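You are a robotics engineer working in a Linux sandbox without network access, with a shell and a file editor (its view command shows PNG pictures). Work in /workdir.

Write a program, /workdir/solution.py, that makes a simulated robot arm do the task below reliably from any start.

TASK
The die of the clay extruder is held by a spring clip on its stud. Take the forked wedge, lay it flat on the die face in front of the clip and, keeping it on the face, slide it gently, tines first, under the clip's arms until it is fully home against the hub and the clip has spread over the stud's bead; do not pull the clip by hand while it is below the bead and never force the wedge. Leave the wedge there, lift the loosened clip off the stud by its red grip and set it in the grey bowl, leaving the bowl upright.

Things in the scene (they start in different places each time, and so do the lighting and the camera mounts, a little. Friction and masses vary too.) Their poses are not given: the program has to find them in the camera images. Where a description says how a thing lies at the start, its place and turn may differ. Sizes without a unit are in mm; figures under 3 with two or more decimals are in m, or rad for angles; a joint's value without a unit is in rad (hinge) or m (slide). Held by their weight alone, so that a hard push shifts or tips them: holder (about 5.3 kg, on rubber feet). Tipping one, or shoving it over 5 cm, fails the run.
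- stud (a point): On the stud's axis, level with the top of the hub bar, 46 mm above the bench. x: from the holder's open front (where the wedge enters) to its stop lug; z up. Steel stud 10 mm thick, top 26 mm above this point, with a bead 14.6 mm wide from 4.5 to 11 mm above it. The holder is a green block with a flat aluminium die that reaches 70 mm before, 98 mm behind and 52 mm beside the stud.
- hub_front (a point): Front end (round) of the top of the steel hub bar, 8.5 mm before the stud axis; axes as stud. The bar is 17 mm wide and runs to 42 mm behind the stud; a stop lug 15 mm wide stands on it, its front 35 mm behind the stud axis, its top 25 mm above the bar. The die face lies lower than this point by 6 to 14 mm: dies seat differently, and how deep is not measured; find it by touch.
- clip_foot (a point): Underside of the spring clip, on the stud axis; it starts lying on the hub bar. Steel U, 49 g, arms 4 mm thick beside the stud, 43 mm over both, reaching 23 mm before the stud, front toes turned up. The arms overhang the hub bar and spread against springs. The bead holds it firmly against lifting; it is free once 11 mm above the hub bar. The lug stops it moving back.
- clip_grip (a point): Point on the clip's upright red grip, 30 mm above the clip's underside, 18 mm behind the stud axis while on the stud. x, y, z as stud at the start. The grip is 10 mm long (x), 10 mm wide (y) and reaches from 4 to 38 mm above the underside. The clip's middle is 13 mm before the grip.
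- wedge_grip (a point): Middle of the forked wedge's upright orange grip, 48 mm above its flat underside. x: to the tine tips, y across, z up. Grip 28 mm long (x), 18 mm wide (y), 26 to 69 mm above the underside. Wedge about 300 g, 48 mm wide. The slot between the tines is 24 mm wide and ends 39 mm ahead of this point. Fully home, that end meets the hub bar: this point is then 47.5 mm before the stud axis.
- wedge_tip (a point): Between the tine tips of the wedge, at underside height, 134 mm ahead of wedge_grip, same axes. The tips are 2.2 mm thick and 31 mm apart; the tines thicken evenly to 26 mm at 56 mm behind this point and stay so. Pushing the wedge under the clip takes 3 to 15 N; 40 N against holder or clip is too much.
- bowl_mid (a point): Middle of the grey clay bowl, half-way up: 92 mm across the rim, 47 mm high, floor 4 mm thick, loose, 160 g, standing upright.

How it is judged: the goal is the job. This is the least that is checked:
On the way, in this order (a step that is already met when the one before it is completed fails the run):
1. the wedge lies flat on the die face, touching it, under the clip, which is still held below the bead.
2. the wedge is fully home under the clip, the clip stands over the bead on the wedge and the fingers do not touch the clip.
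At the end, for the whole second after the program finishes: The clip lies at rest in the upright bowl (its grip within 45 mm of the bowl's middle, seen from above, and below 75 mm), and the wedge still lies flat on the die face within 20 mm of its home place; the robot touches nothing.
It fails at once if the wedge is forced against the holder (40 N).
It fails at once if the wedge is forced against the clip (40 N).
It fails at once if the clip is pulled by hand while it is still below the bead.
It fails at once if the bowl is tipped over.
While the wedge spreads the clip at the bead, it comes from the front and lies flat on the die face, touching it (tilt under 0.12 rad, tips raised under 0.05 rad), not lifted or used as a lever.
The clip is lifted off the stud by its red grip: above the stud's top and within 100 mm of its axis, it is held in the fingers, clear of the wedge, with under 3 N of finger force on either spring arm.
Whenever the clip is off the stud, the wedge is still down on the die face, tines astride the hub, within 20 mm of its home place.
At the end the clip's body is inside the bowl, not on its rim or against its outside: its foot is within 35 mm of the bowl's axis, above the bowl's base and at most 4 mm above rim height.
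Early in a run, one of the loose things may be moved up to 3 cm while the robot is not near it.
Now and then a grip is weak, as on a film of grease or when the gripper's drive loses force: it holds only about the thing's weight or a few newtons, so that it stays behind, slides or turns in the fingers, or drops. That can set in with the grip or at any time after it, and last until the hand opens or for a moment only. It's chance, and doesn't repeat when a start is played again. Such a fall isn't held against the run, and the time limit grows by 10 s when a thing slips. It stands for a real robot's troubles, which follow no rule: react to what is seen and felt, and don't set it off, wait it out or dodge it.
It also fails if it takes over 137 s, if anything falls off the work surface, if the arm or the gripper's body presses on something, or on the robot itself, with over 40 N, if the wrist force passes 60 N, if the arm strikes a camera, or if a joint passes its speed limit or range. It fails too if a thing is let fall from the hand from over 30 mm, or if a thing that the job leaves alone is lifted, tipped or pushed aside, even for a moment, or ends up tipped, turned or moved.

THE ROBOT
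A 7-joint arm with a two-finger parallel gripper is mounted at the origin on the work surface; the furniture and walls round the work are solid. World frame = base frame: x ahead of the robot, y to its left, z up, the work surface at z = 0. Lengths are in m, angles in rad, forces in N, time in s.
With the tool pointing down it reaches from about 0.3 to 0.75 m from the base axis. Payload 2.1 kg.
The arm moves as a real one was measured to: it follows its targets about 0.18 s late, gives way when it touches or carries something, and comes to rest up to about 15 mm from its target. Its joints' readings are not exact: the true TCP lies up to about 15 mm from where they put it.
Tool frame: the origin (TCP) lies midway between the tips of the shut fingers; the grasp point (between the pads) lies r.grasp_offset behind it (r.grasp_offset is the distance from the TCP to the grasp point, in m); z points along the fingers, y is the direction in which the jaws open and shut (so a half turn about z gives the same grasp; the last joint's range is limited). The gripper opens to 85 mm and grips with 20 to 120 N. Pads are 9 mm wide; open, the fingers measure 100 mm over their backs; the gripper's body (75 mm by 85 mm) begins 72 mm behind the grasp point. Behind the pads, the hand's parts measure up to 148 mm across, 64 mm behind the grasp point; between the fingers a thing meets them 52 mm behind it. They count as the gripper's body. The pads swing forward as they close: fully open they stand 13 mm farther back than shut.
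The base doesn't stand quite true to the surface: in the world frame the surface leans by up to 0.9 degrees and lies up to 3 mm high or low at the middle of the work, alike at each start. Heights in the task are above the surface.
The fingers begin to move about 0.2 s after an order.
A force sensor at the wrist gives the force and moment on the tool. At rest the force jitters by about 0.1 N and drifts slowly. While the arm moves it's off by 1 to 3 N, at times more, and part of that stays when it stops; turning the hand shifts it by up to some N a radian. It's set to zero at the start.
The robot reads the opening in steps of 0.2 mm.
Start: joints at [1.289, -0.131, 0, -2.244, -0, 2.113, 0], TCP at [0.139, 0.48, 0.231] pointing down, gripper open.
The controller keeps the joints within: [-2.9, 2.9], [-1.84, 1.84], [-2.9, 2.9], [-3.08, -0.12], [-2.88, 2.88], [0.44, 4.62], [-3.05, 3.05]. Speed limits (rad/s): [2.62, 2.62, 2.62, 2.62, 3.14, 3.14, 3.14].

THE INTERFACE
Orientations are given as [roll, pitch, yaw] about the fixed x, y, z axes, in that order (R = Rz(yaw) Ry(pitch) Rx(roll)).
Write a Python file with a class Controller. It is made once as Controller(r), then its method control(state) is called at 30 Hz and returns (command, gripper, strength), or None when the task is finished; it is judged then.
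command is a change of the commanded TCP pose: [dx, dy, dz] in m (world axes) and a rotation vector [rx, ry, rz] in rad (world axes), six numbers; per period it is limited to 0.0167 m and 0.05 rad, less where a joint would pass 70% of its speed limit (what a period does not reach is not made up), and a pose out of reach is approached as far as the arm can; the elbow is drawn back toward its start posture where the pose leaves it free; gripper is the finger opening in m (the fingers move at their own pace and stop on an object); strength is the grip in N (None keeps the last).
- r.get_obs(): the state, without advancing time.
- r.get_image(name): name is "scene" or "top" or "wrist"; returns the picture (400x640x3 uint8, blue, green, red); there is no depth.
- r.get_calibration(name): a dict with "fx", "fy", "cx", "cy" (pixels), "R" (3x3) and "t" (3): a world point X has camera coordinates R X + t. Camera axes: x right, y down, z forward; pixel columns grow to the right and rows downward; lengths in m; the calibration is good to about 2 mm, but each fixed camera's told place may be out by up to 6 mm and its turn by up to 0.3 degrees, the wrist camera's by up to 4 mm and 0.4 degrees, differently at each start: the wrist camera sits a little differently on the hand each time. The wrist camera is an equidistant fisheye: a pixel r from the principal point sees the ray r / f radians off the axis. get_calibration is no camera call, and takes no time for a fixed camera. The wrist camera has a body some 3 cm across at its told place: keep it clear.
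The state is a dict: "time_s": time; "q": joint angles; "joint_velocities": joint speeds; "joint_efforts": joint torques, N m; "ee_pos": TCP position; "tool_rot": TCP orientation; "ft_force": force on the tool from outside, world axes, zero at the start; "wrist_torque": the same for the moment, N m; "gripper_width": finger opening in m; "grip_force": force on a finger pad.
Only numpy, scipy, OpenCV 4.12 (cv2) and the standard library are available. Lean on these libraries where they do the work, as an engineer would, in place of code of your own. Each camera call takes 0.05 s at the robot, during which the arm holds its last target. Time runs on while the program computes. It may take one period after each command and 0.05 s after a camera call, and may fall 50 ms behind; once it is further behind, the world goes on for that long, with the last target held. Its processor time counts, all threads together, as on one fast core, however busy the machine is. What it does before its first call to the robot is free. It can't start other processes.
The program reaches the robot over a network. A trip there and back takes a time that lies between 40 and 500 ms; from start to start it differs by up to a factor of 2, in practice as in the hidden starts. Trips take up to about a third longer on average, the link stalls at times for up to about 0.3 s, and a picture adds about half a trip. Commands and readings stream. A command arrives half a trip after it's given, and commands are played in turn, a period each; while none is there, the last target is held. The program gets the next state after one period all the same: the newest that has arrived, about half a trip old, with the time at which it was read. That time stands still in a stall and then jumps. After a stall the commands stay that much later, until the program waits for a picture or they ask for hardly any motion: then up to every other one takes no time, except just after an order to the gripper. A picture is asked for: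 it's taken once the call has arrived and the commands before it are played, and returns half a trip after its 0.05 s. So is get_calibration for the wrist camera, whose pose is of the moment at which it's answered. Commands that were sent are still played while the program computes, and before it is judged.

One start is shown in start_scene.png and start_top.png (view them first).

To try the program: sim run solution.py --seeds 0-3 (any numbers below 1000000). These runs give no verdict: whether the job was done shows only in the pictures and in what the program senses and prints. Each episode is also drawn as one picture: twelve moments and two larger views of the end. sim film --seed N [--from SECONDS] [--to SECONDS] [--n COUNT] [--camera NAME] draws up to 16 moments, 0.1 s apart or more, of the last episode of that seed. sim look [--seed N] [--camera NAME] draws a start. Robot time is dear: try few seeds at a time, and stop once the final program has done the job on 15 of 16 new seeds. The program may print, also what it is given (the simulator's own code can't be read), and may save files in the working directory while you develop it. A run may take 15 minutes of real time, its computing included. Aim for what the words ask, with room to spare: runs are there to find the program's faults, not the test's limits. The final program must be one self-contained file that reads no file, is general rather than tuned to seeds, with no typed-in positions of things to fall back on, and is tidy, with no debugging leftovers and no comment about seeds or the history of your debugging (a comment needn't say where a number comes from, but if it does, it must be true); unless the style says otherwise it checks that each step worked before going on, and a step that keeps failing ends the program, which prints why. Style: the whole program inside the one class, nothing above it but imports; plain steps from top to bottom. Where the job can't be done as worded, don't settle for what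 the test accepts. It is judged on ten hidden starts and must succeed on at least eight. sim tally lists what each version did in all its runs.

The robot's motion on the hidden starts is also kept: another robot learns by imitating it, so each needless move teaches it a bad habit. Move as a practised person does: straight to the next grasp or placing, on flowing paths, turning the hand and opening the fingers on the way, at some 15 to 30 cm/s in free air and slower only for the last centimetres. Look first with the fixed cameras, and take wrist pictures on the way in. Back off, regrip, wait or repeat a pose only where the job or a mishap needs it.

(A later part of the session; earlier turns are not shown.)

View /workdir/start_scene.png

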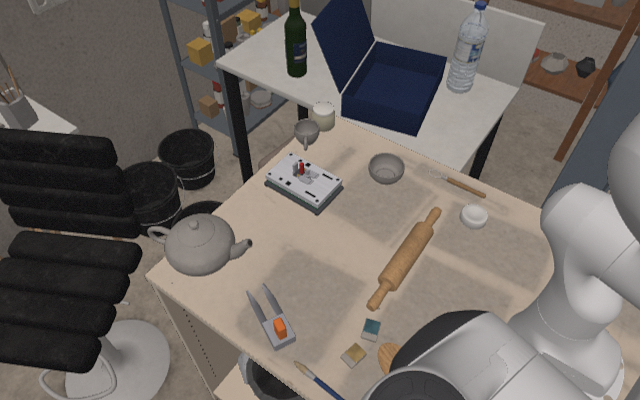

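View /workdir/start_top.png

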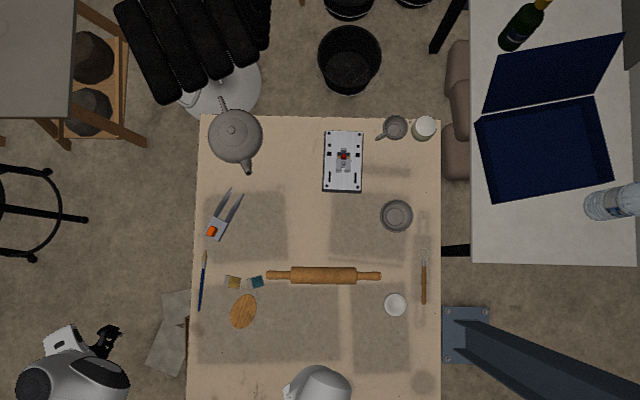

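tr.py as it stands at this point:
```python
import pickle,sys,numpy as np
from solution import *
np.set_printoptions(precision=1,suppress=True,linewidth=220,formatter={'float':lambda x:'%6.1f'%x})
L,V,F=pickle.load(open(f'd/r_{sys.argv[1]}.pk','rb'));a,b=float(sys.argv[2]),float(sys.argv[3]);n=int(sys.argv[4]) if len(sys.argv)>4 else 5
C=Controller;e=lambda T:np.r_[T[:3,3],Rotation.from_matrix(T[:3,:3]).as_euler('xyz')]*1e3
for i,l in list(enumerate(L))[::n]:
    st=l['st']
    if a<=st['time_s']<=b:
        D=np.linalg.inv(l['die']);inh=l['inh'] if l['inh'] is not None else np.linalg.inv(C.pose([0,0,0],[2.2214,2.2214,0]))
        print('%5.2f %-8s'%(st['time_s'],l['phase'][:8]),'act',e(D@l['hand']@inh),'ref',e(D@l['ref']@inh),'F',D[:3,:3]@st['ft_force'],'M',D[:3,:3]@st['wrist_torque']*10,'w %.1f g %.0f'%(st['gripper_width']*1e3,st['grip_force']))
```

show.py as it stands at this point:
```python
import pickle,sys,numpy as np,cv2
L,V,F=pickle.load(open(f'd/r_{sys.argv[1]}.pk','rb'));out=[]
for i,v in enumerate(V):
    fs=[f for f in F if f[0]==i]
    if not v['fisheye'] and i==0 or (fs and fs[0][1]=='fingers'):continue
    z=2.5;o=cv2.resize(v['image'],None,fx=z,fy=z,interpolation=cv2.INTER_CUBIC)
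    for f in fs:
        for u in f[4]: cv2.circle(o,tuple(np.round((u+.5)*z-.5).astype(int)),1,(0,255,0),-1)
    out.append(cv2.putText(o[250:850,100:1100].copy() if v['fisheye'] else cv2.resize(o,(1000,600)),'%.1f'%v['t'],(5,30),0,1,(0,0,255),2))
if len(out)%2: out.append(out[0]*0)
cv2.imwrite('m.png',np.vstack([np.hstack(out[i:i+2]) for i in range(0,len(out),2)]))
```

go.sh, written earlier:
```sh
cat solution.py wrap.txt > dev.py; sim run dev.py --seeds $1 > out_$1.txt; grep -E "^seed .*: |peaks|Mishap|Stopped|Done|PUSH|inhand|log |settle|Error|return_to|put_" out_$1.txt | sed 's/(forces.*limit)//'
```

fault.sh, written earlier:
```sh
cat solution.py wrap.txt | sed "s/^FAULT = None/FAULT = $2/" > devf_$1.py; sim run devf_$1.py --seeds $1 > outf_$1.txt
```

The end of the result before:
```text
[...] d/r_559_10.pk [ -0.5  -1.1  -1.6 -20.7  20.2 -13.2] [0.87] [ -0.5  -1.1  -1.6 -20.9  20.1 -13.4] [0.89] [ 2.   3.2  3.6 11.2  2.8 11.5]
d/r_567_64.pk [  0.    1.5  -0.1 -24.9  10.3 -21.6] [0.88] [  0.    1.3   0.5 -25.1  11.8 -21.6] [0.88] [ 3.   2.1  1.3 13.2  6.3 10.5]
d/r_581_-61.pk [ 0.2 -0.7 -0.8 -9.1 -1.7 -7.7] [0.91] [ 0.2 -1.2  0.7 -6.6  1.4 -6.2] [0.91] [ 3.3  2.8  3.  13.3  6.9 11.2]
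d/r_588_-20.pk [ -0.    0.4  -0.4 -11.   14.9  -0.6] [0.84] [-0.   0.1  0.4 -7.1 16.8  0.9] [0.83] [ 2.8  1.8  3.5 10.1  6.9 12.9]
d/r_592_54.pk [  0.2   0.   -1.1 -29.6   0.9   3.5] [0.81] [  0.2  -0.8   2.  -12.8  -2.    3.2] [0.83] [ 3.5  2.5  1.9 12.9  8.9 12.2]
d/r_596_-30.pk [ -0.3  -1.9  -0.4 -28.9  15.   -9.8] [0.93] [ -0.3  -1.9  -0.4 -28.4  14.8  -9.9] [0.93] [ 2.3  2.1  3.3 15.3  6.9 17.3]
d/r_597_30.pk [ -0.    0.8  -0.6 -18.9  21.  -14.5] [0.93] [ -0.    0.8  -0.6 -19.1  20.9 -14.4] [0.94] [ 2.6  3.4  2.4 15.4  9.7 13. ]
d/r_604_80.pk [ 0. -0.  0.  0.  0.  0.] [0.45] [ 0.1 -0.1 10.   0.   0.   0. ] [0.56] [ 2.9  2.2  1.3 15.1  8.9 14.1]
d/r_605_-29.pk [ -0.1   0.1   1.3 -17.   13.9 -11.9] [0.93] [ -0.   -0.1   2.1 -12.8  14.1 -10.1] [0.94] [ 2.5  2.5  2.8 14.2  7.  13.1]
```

```bash
cd /workdir && (sh fault.sh 114 "('push_wedge',0.0,'side',-0.005)"; cat outf_114.txt; sh fault.sh 115 "('carry_clip',0.0,'drop')"; cat outf_115.txt; sh go.sh 32) | cut -c1-170
```

```text
seed 114: ran (50.43 s, 0.92 s of it while the program computed)
  peaks (forces smoothed over 0.04 s; joint_speed as a share of its limit): {'wrist_N': 25.71, 'joint_speed': 0.36}
  printed:
        die [549.3 -89.8  36.    0.    0.  123. ] 0.92
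        die [550.1 -89.9  32.    0.    0.  124.3] 0.93
        wedge [ 467.5 -312.1   -0.    -0.     0.   -29.5] 0.85
        bowl [412.  100.1   0.   -0.    0.   -0. ] 0.98
    [0.0] reach_over_wedge
        fingers [ 0.2 -0.6 -1.  -0.  -0.  -0. ] 1.00
        wedge [ 477.8 -311.     6.    -6.5   -3.4  -41.7] 0.82
    [5.4] take_wedge
    [7.8] lay_wedge
        wedge [ 364.7 -112.4   78.   -11.9    8.1  123.4] 0.79
        die [564.6 -90.5  44.3 -26.1 -12.7 115.6] 0.96
        clip [564.6 -90.7  54.8 -26.2 -12.6 119.6] 0.76
    [12.4] push_wedge
    Mishap: the wedge stuck 64 mm short of home, at 20 N
    [17.4] take_wedge
    [17.4] lay_wedge
        wedge [ 434.6 -107.8   42.2  -17.    -6.2  111.3] 0.76
        die [564.9 -86.9  44.1 -25.8  -4.8 121.8] 0.98
    [18.6] push_wedge
    Mishap: the wedge stuck 15 mm short of home, at 20 N
    [25.0] take_wedge
    [25.0] lay_wedge
        wedge [503.3 -97.8  43.7 -28.3  -4.8 124.5] 0.72
        die [565.  -86.9  43.9 -22.1   6.5 121.8] 0.98
    [26.6] push_wedge
    Mishap: the wedge stuck 14 mm short of home, at 20 N
    [31.0] take_wedge
    [31.0] lay_wedge
        wedge [503.2 -98.   44.8 -28.    6.1 125.3] 0.71
        die [565.1 -87.   43.5 -19.5   7.8 122. ] 0.98
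    [32.5] push_wedge
    Mishap: the wedge stuck 15 mm short of home, at 20 N
    [36.8] take_wedge
    [36.8] lay_wedge
        wedge [503.1 -98.   44.6 -24.9   6.1 124.7] 0.72
        die [565.1 -87.   43.4 -19.5   7.3 121.3] 0.98
    [38.4] push_wedge
    Mishap: the wedge stuck 15 mm short of home, at 20 N
    [42.8] take_wedge
    [42.8] lay_wedge
        wedge [503.1 -98.   44.6 -25.9   6.5 124.8] 0.71
        die [565.1 -87.   43.3 -20.1   6.4 121.5] 0.98
    [44.3] push_wedge
    Mishap: the wedge stuck 15 mm short of home, at 20 N
    Stopped: the wedge could not be brought home under the clip
    PUSH beadF 23.7 pitch -26..38 |y| 6.9 tipz -2.4..2.7 end -63.0 bowlF 0.0 turn 0.00
    inhand [-0.3  1.3 -0.2  6.1  1.2 -5.3]
    log 549_-90 room 0.21700000000000016 depth 0.010480883936727449 t 48.7417
seed 114 drawn, picture: /workdir/pics/film_25_114.png
1 run
seed 115: ran (30.67 s, 0.86 s of it while the program computed)
  peaks (forces smoothed over 0.04 s; joint_speed as a share of its limit): {'wrist_N': 13.98, 'joint_speed': 0.28}
  printed:
        die [559.8  11.8  36.    0.    0.  188.8] 0.94
        wedge [400.3 146.9   0.    0.    0.  -32.9] 0.95
        bowl [ 499.7 -251.5    0.    -0.    -0.    -0. ] 0.80
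    [0.0] reach_over_wedge
        fingers [-2.7 -0.4  1.1 -0.  -0.  -0. ] 1.00
        wedge [413.  149.7   5.6   0.2 -10.1 -54.1] 0.84
    [3.4] take_wedge
    [5.7] lay_wedge
        wedge [378.3 -19.3  76.4   0.7  -0.  189. ] 0.79
        die [572.2  10.4  48.7 -27.2 -18.9 189.3] 0.95
        clip [572.1  10.3  54.6 -27.1 -19.1 184.8] 0.75
    [9.6] push_wedge
    [13.9] leave_wedge
        die [571.5   7.7  45.  -26.3 -16.6 185.4] 0.97
        wedge [-48.4   0.7  -0.    0.1  -0.1   5.2] 0.84
        clip [ 0.7  0.2 26.   5.1  6.5 11. ] 0.91
    [16.2] take_clip
    [18.1] carry_clip
    Mishap: the clip slipped out on the way
    [19.1] return_to_clip
        clip [571.7   8.5  69.7  -7.   -6.8 207.4] 0.89
        clip [572.    7.1  74.4  -5.8  -0.  212. ] 0.86
    [20.7] take_clip
    [22.6] carry_clip
        clip [ 499.8 -254.5   78.4  -32.2    2.6  154.6] 0.96
        bowl [ 504.9 -279.2    2.5   -0.    -0.     0. ] 0.59
    [25.4] set_clip_down
        bowl [ 503.4 -282.     4.5   -0.    -0.     0. ] 0.53
        clip [ 496.4 -282.4   30.7  -81.6   65.7  113.8] 0.97
        clip [ 496.1 -281.    24.4  -82.1   55.9  120.4] 0.95
    Done: the clip is in the bowl.
    PUSH beadF 13.1 pitch -10..24 |y| 1.5 tipz -2.3..1.0 end -48.6 bowlF 4.7 turn 0.00
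    inhand [-0.5 -1.3  0.7 -0.3  2.8 -6.7]
    log 560_12 room 0.22600000000000017 depth 0.006 t 28.5833
seed 115 drawn, picture: /workdir/pics/film_26_115.png
1 run
seed 32: ran (29.62 s, 0.72 s of it while the program computed)
  peaks : {'wrist_N': 13.64, 'joint_speed': 0.26}
    Done: the clip is in the bowl.
    PUSH beadF 11.1 pitch -7..130 |y| 1.2 tipz -1.2..2.7 end -49.7 bowlF 8.0 turn 0.01
    inhand [-0.4  2.8  3.7 -2.3 -4.9 -5.6]
    log 479_-79 room 0.1390000000000001 depth 0.011308648931398407 t 27.1167
seed 32 drawn, picture: /workdir/pics/film_27_32.png
```

```bash
cd /workdir && python3 tr.py 549_-90 12 26 5 | cut -c1-190; python3 show.py 549_-90
```

View /workdir/m.png

```text
12.02 lay_wedg act [-165.7    2.3    0.0    4.7    5.6   -5.1] ref [-165.0    0.0   -0.3   -0.0    5.0    0.0] F [  -0.8    0.1   -3.0] M [  -0.9    1.4   -0.1] w 25.4 g 80
12.20 lay_wedg act [-164.1    1.8   -0.2    2.9    0.9   -5.0] ref [-165.0    0.0   -0.3   -0.0    5.0    0.0] F [  -0.2    0.4   -2.8] M [  -0.2    0.2   -0.0] w 26.7 g 36
12.36 lay_wedg act [-164.2    1.8   -0.3    3.0    1.1   -5.0] ref [-165.0    0.0   -0.3   -0.0    5.0    0.0] F [  -0.0    0.3   -2.2] M [  -0.6   -1.0    0.0] w 26.9 g 32
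12.53 push_wed act [-164.3    6.9    0.0    3.2    1.7   -5.0] ref [-162.2    0.0    0.7   -0.0    5.0    0.0] F [  -0.4    0.1   -0.8] M [  -0.8   -1.5   -0.0] w 26.9 g 32
12.70 push_wed act [-164.4    6.9    0.0    3.3    1.8   -5.0] ref [-156.9    0.0    0.7   -0.0    5.0    0.0] F [  -0.7    0.1    2.4] M [  -0.1   -1.2    0.2] w 25.2 g 84
12.86 push_wed act [-164.4    6.9   -0.0    3.3    1.8   -5.0] ref [-150.6    0.0    0.7   -0.0    5.0    0.0] F [  -0.7    0.2    2.0] M [  -0.3   -3.0   -0.0] w 25.2 g 84
13.03 push_wed act [-163.6    6.3    0.1    3.5    2.1   -5.8] ref [-148.4    0.0    0.7   -0.0    5.0    0.0] F [  -1.4    0.6    1.6] M [   0.9   -1.0    0.3] w 25.2 g 83
13.18 push_wed act [-160.0    4.9    0.3    4.4    4.8   -5.0] ref [-144.8    0.0    0.7   -0.0    5.0    0.0] F [  -1.1    0.6    1.2] M [   0.1   -1.0    0.3] w 25.2 g 83
13.36 push_wed act [-153.4    2.2    0.3    3.9    5.6   -3.0] ref [-138.2    0.0    0.7   -0.0    5.0    0.0] F [  -0.9    0.3    1.2] M [   0.0   -2.0    0.0] w 25.2 g 83
13.53 push_wed act [-147.6    0.3    0.2    3.5    5.7   -2.0] ref [-132.4    0.0    0.7   -0.0    5.0    0.0] F [  -0.9    0.2    0.9] M [  -0.3   -1.9    0.1] w 25.2 g 83
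13.68 push_wed act [-142.5   -0.8    0.2    3.2    5.7   -1.1] ref [-127.3    0.0    0.7   -0.0    5.0    0.0] F [  -1.3    0.2    0.8] M [  -0.2   -1.8   -0.2] w 25.2 g 83
13.86 push_wed act [-137.8   -0.8    0.6    4.2   11.1    3.8] ref [-122.6    0.0    0.7   -0.0    5.0    0.0] F [  -3.4    1.6    2.5] M [   4.5    3.9    2.5] w 25.2 g 84
14.03 push_wed act [-132.1    0.7    0.8    4.7   11.9    9.1] ref [-116.9    0.0    0.7   -0.0    5.0    0.0] F [  -1.9    1.7    1.3] M [   4.2   -0.8    1.7] w 25.2 g 83
14.16 push_wed act [-126.1    1.0    0.5    4.2   10.3   10.6] ref [-110.9    0.0    0.7   -0.0    5.0    0.0] F [  -2.3    2.1    2.2] M [   5.6    1.2    2.5] w 25.2 g 84
14.37 push_wed act [-120.5    1.2    0.7    4.3   12.7   12.7] ref [-105.3    0.0    0.7   -0.0    5.0    0.0] F [  -4.8    2.1    3.2] M [   6.0    6.9    2.9] w 25.2 g 84
14.52 push_wed act [-118.6    1.2    1.0    4.3   15.9   12.7] ref [-103.4    0.0    0.7   -0.0    5.0    0.0] F [  -7.0    2.2    4.1] M [   5.9   12.0    3.3] w 25.2 g 84
14.68 push_wed act [-117.3    1.1    1.8    4.7   22.5   12.5] ref [-102.1    0.0    0.7   -0.0    5.0    0.0] F [  -9.2    2.5    6.0] M [   6.3   18.0    4.1] w 25.2 g 84
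14.85 push_wed act [-116.2    1.0    2.5    5.2   29.3   12.1] ref [-101.0    0.0    0.7   -0.0    5.0    0.0] F [ -11.9    2.5    6.9] M [   6.8   24.9    4.7] w 25.2 g 85
15.03 push_wed act [-115.3    1.0    3.1    5.1   33.4   11.4] ref [-104.9    0.0    0.7   -0.0    5.0    0.0] F [ -14.0    2.4    7.6] M [   7.3   30.7    5.2] w 25.2 g 85
15.19 push_wed act [-113.8    1.0    3.3    4.7   34.0   10.3] ref [-105.0    0.0    0.7   -0.0    5.0    0.0] F [ -15.7    2.2    8.0] M [   7.2   36.1    5.6] w 25.2 g 85
15.37 push_wed act [-112.9    1.1    3.5    4.6   35.4    9.1] ref [-104.1    0.0    0.7   -0.0    5.0    0.0] F [ -18.3    2.3    8.2] M [   7.6   42.8    6.3] w 25.2 g 85
15.53 push_wed act [-111.9    1.3    3.5    4.5   35.1    7.3] ref [-103.1    0.0    0.7   -0.0    5.0    0.0] F [ -18.6    2.5    8.3] M [   8.5   44.2    6.3] w 25.2 g 85
15.69 push_wed act [-111.7    1.4    3.6    4.3   34.9    6.3] ref [-102.9    0.0    0.7   -0.0    5.0    0.0] F [ -19.9    2.4    8.2] M [   8.6   48.2    6.6] w 25.2 g 85
15.85 relax    act [-111.6    1.5    3.7    4.3   34.8    5.0] ref [-111.6    1.5    3.6    4.3   34.8    5.1] F [ -20.1    2.5    7.7] M [   8.3   49.5    6.7] w 25.2 g 85
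16.03 relax    act [-111.2    1.7    3.7    4.1   34.5    3.4] ref [-111.6    1.5    3.6    4.3   34.8    5.1] F [ -21.7    2.4    8.3] M [   8.1   54.0    6.8] w 25.2 g 85
16.17 push_wed act [-110.9    1.8    3.7    4.0   34.3    2.7] ref [-112.3    1.4    3.5    4.1   33.7    5.0] F [ -23.2    2.5    9.0] M [   8.5   58.1    7.1] w 25.2 g 85
16.31 push_wed act [-109.5    1.9    3.8    3.6   33.3    1.9] ref [-117.2    1.1    2.8    3.0   26.4    3.7] F [ -21.1    2.8    7.7] M [   9.7   53.6    6.3] w 25.2 g 85
16.52 push_wed act [-109.2    2.4    3.5    4.2   34.9    1.5] ref [-125.4    0.5    1.6    1.3   14.3    1.6] F [  -9.7    1.7    3.8] M [   5.6   20.2    4.1] w 25.2 g 84
16.67 push_wed act [-109.6    2.7    3.7    4.0   34.6    2.0] ref [-130.6    0.1    0.8    0.2    6.4    0.2] F [  -0.0    0.5   -3.8] M [   1.8   -3.6    2.1] w 25.2 g 83
16.86 push_wed act [-111.2    2.3    2.6    1.1   22.4    5.3] ref [-131.6    0.0    0.7    0.0    5.0    0.0] F [   3.2    1.9   -4.7] M [   5.4   -9.1    1.8] w 25.2 g 83
17.01 push_wed act [-118.9    2.2    1.7    1.3   14.5    5.3] ref [-131.6    0.0    0.7   -0.0    5.0    0.0] F [   0.6    2.2   -2.7] M [   4.7   -2.4    1.7] w 25.2 g 83
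17.18 push_wed act [-128.6    2.0    1.1    1.1    8.6    2.5] ref [-131.6    0.0    0.7   -0.0    5.0    0.0] F [  -0.5    1.2   -3.1] M [   3.2   -0.5    1.2] w 25.2 g 83
17.36 push_wed act [-131.1    2.2    0.7    0.0    5.0    1.7] ref [-131.6    0.0    0.7   -0.0    5.0    0.0] F [  -0.4    0.5   -2.8] M [   0.8   -0.1    0.3] w 25.2 g 83
17.52 lay_wedg act [-131.1    2.3    0.6    0.0    5.0    1.7] ref [-131.5    0.0    0.7   -0.0    5.0    0.0] F [  -0.2    0.7   -2.9] M [   0.9   -0.1    0.4] w 25.2 g 83
17.67 lay_wedg act [-131.1    2.2    0.7   -0.0    4.9    1.7] ref [-131.2    0.0    0.7   -0.0    5.0    0.0] F [  -0.1    0.5   -2.9] M [   1.0    0.0    0.6] w 25.2 g 83
17.87 lay_wedg act [-131.1    2.3    0.6    0.0    5.0    1.7] ref [-131.1    0.0    0.7   -0.0    5.0    0.0] F [  -0.2    0.7   -3.0] M [   1.1   -0.0    0.4] w 25.2 g 83
18.02 push_wed act [-132.0   -4.9   -1.3    8.7   -1.1  -10.5] ref [-131.8    0.0    0.7    0.0    5.0    0.0] F [  -0.1    0.5   -3.1] M [   1.0    0.0    0.5] w 25.2 g 83
18.94 push_wed act [-132.0   -4.9   -1.3    8.7   -1.1  -10.5] ref [-129.1    0.0    0.7    0.0    5.0    0.0] F [  -0.2    0.6   -3.1] M [   1.0    0.1    0.3] w 25.2 g 83
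19.07 push_wed act [-132.0   -4.8   -1.3    8.7   -1.1  -10.5] ref [-123.4    0.0    0.7    0.0    5.0    0.0] F [  -0.1    0.6   -3.0] M [   0.9    0.0    0.4] w 25.2 g 83
19.27 push_wed act [-132.0   -4.7   -1.4    8.8   -1.0  -10.3] ref [-117.1    0.0    0.7    0.0    5.0    0.0] F [  -0.5    0.1   -2.3] M [  -0.3   -0.1    0.1] w 25.2 g 83
19.43 push_wed act [-130.9   -1.6   -1.6    9.3    0.7  -11.1] ref [-115.7    0.0    0.7    0.0    5.0    0.0] F [  -1.8   -1.9    0.8] M [  -5.6    0.2   -2.2] w 25.2 g 83
19.61 push_wed act [-128.5   -0.3   -0.8    7.7    7.4  -18.7] ref [-113.3    0.0    0.7    0.0    5.0    0.0] F [  -3.1   -2.4    0.9] M [  -8.0    3.4   -2.8] w 25.2 g 83
19.77 push_wed act [-123.7   -0.8   -0.5    5.6    9.1  -20.7] ref [-108.5    0.0    0.7    0.0    5.0    0.0] F [  -3.0   -3.1    0.3] M [ -10.3    2.5   -3.2] w 25.2 g 83
19.93 push_wed act [-118.0   -1.4   -0.5    2.8    9.0  -20.9] ref [-102.8    0.0    0.7    0.0    5.0    0.0] F [  -3.5   -3.3    1.4] M [ -10.7    4.4   -3.2] w 25.2 g 83
20.11 push_wed act [-116.0   -1.9    0.3    0.8   15.4  -18.9] ref [-100.8    0.0    0.7    0.0    5.0    0.0] F [  -6.6   -3.6    2.4] M [  -9.9   12.5   -2.9] w 25.2 g 84
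20.27 push_wed act [-115.0   -2.2    1.0   -0.5   21.0  -17.1] ref [ -99.8    0.0    0.7    0.0    5.0    0.0] F [  -8.8   -3.7    4.0] M [ -10.1   18.5   -2.8] w 25.2 g 84
20.42 push_wed act [-114.0   -2.7    1.8   -1.1   27.9  -14.7] ref [ -98.8    0.0    0.7    0.0    5.0    0.0] F [ -10.8   -3.9    5.7] M [  -9.9   24.4   -2.4] w 25.2 g 84
20.59 push_wed act [-113.1   -3.1    2.7   -1.4   34.6  -11.4] ref [-101.1    0.0    0.7    0.0    5.0    0.0] F [ -13.5   -4.3    6.2] M [ -10.2   31.4   -2.3] w 25.2 g 84
20.77 push_wed act [-112.3   -3.3    3.1   -1.7   37.0   -9.6] ref [-103.5    0.0    0.7    0.0    5.0    0.0] F [ -15.4   -4.2    6.7] M [ -11.0   37.8   -2.1] w 25.2 g 84
20.93 push_wed act [-111.1   -3.4    3.2   -1.9   37.7   -8.5] ref [-102.3    0.0    0.7    0.0    5.0    0.0] F [ -17.4   -4.5    7.3] M [ -11.4   42.8   -2.1] w 25.2 g 84
21.10 push_wed act [-103.9   -2.5    3.2   -3.7   30.5   -3.1] ref [ -91.9    0.0    0.7    0.0    5.0    0.0] F [  -9.7   -5.4    0.8] M [ -18.2   27.6   -4.1] w 25.2 g 84
21.27 push_wed act [ -99.2   -2.7    2.1   -4.8   25.8   -3.2] ref [ -88.8    0.0    0.7    0.0    5.0    0.0] F [ -13.6   -4.3    3.8] M [ -12.9   34.5   -2.4] w 25.2 g 84
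21.44 push_wed act [ -97.5   -2.6    2.0   -5.9   21.5   -1.9] ref [ -88.7    0.0    0.7    0.0    5.0    0.0] F [ -12.1   -4.0    1.8] M [ -12.4   32.9   -2.6] w 25.2 g 84
21.61 push_wed act [ -94.1   -2.6    1.3   -6.9   17.3   -0.1] ref [ -85.3    0.0    0.7    0.0    5.0    0.0] F [ -16.3   -3.8    4.8] M [ -10.8   41.1   -1.9] w 25.2 g 84
21.77 push_wed act [ -88.3   -2.7    0.9   -7.5   14.7    3.2] ref [ -79.5    0.0    0.7    0.0    5.0    0.0] F [ -14.5   -3.9    4.4] M [ -12.5   37.2   -2.2] w 25.2 g 84
21.94 push_wed act [ -86.7   -2.8    0.9   -7.7   13.9    3.9] ref [ -77.9    0.0    0.7    0.0    5.0    0.0] F [ -15.4   -3.9    3.9] M [ -11.6   39.6   -1.9] w 25.2 g 84
22.11 push_wed act [ -83.7   -3.1    0.8   -8.1   12.4    5.3] ref [ -74.9    0.0    0.7    0.0    5.0    0.0] F [ -15.6   -4.2    4.3] M [ -11.2   40.9   -1.2] w 25.2 g 84
22.27 push_wed act [ -80.3   -3.2    0.6   -8.5   10.6    7.0] ref [ -71.5    0.0    0.7    0.0    5.0    0.0] F [ -13.0   -3.4    3.1] M [ -10.7   33.7   -0.5] w 25.2 g 84
22.43 push_wed act [ -74.5   -3.4    0.4   -9.3    7.6    9.9] ref [ -65.7    0.0    0.7    0.0    5.0    0.0] F [ -12.6   -3.9    2.8] M [ -12.1   34.7   -0.6] w 25.2 g 84
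22.60 push_wed act [ -69.8   -3.6    0.1   -9.9    5.2   12.1] ref [ -61.0    0.0    0.7    0.0    5.0    0.0] F [ -14.1   -3.8    3.1] M [ -11.0   37.7   -0.7] w 25.2 g 84
22.77 push_wed act [ -66.8   -3.7   -0.1  -10.3    3.7   13.5] ref [ -58.0    0.0    0.7    0.0    5.0    0.0] F [ -14.7   -3.2    3.6] M [ -10.0   39.6   -0.7] w 25.2 g 84
22.93 push_wed act [ -64.4   -3.9    0.1   -9.7    6.0   14.6] ref [ -55.6    0.0    0.7    0.0    5.0    0.0] F [ -15.5   -3.4    4.1] M [  -9.3   40.4   -0.5] w 25.2 g 84
23.10 push_wed act [ -62.9   -4.1    0.5   -8.2   12.4   15.4] ref [ -54.1    0.0    0.7    0.0    5.0    0.0] F [ -17.7   -3.0    5.1] M [  -8.2   45.1   -0.3] w 25.2 g 84
23.23 push_wed act [ -62.6   -4.2    0.7   -7.7   14.5   15.4] ref [ -53.8    0.0    0.7    0.0    5.0    0.0] F [ -18.3   -3.2    5.1] M [  -7.9   46.6    0.1] w 25.2 g 84
23.43 push_wed act [ -62.4   -4.3    1.0   -6.5   18.8   15.4] ref [ -53.6    0.0    0.7    0.0    5.0    0.0] F [ -20.7   -2.7    5.9] M [  -7.1   50.6    0.3] w 25.2 g 84
23.61 relax    act [ -62.2   -4.3    1.2   -4.7   21.7   13.8] ref [ -62.3   -4.3    1.1   -6.1   19.8   15.2] F [ -22.1   -2.9    6.4] M [  -6.6   54.8    1.1] w 25.2 g 85
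23.76 push_wed act [ -61.7   -4.2    1.4   -3.6   21.6   12.1] ref [ -62.5   -4.3    1.1   -6.1   19.7   15.1] F [ -22.0   -3.1    5.5] M [  -7.7   56.1    1.3] w 25.2 g 84
23.94 push_wed act [ -61.0   -4.1    1.6   -1.8   24.0   10.5] ref [ -65.5   -3.6    1.0   -5.2   17.4   12.7] F [ -24.3   -2.6    7.0] M [  -6.6   61.8    2.0] w 25.2 g 85
24.09 push_wed act [ -61.6   -4.2    1.5   -1.1   25.9    9.6] ref [ -73.3   -1.9    0.8   -2.8   11.7    6.8] F [ -15.6   -1.2    3.3] M [  -2.7   35.8    1.7] w 25.2 g 84
24.27 push_wed act [ -62.5   -4.3    1.3   -1.4   26.2    9.2] ref [ -80.3   -0.4    0.7   -0.6    6.5    1.6] F [  -2.7   -0.1   -2.5] M [   0.5   -0.4    1.0] w 25.2 g 83
24.44 push_wed act [ -62.4   -4.0    0.8   -4.7   13.3    9.3] ref [ -82.3   -0.0    0.7   -0.0    5.0    0.0] F [   3.4   -0.1   -6.6] M [  -0.8  -11.0    0.6] w 25.2 g 83
24.60 push_wed act [ -62.6   -3.6   -0.3   -7.4   -4.6    6.5] ref [ -82.3    0.0    0.7    0.0    5.0   -0.0] F [   7.9   -0.7   -8.9] M [  -2.6  -21.0    1.1] w 25.2 g 82
24.77 push_wed act [ -62.7   -3.2   -1.4   -8.4  -21.9    3.1] ref [ -82.3    0.0    0.7    0.0    5.0   -0.0] F [   8.8   -1.1   -8.0] M [  -3.7  -23.1    1.6] w 25.2 g 82
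24.94 push_wed act [ -62.6   -3.3   -1.4   -8.9  -26.1    2.0] ref [ -82.3    0.0    0.7    0.0    5.0   -0.0] F [   8.9   -1.6   -8.0] M [  -4.4  -20.9    1.9] w 25.2 g 82
25.12 lay_wedg act [ -62.6   -3.2   -1.4   -8.9  -26.1    2.1] ref [ -82.1    0.0    0.7    0.0    5.0   -0.0] F [   8.9   -1.5   -8.1] M [  -4.4  -20.7    1.9] w 25.2 g 82
25.23 lay_wedg act [ -62.6   -3.2   -1.4   -8.9  -26.2    2.2] ref [ -78.8    0.0    0.7    0.0    5.0   -0.0] F [   9.1   -1.5   -8.0] M [  -4.6  -20.7    1.8] w 25.2 g 82
25.44 lay_wedg act [ -62.6   -3.2   -1.4   -8.9  -26.1    2.1] ref [ -70.5    0.0    0.7    0.0    5.0   -0.0] F [   9.0   -1.5   -8.0] M [  -4.6  -20.9    1.9] w 25.2 g 82
25.62 lay_wedg act [ -62.6   -3.2   -1.4   -8.9  -26.1    2.1] ref [ -64.0    0.0    0.7    0.0    5.0   -0.0] F [   8.8   -1.8   -7.8] M [  -5.5  -20.0    1.6] w 25.2 g 83
25.76 lay_wedg act [ -62.5   -3.1   -1.3   -8.3  -23.8    2.5] ref [ -62.6    0.0    0.7    0.0    5.0   -0.0] F [   4.7   -2.5   -6.1] M [  -7.3  -11.6    1.5] w 25.2 g 83
25.94 push_wed act [ -62.6   -3.2   -0.6   -6.2  -11.4    2.5] ref [ -62.4    0.0    0.7   -0.0    5.0   -0.0] F [   0.1   -2.7   -4.2] M [  -8.0   -0.9    1.4] w 25.2 g 83
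```

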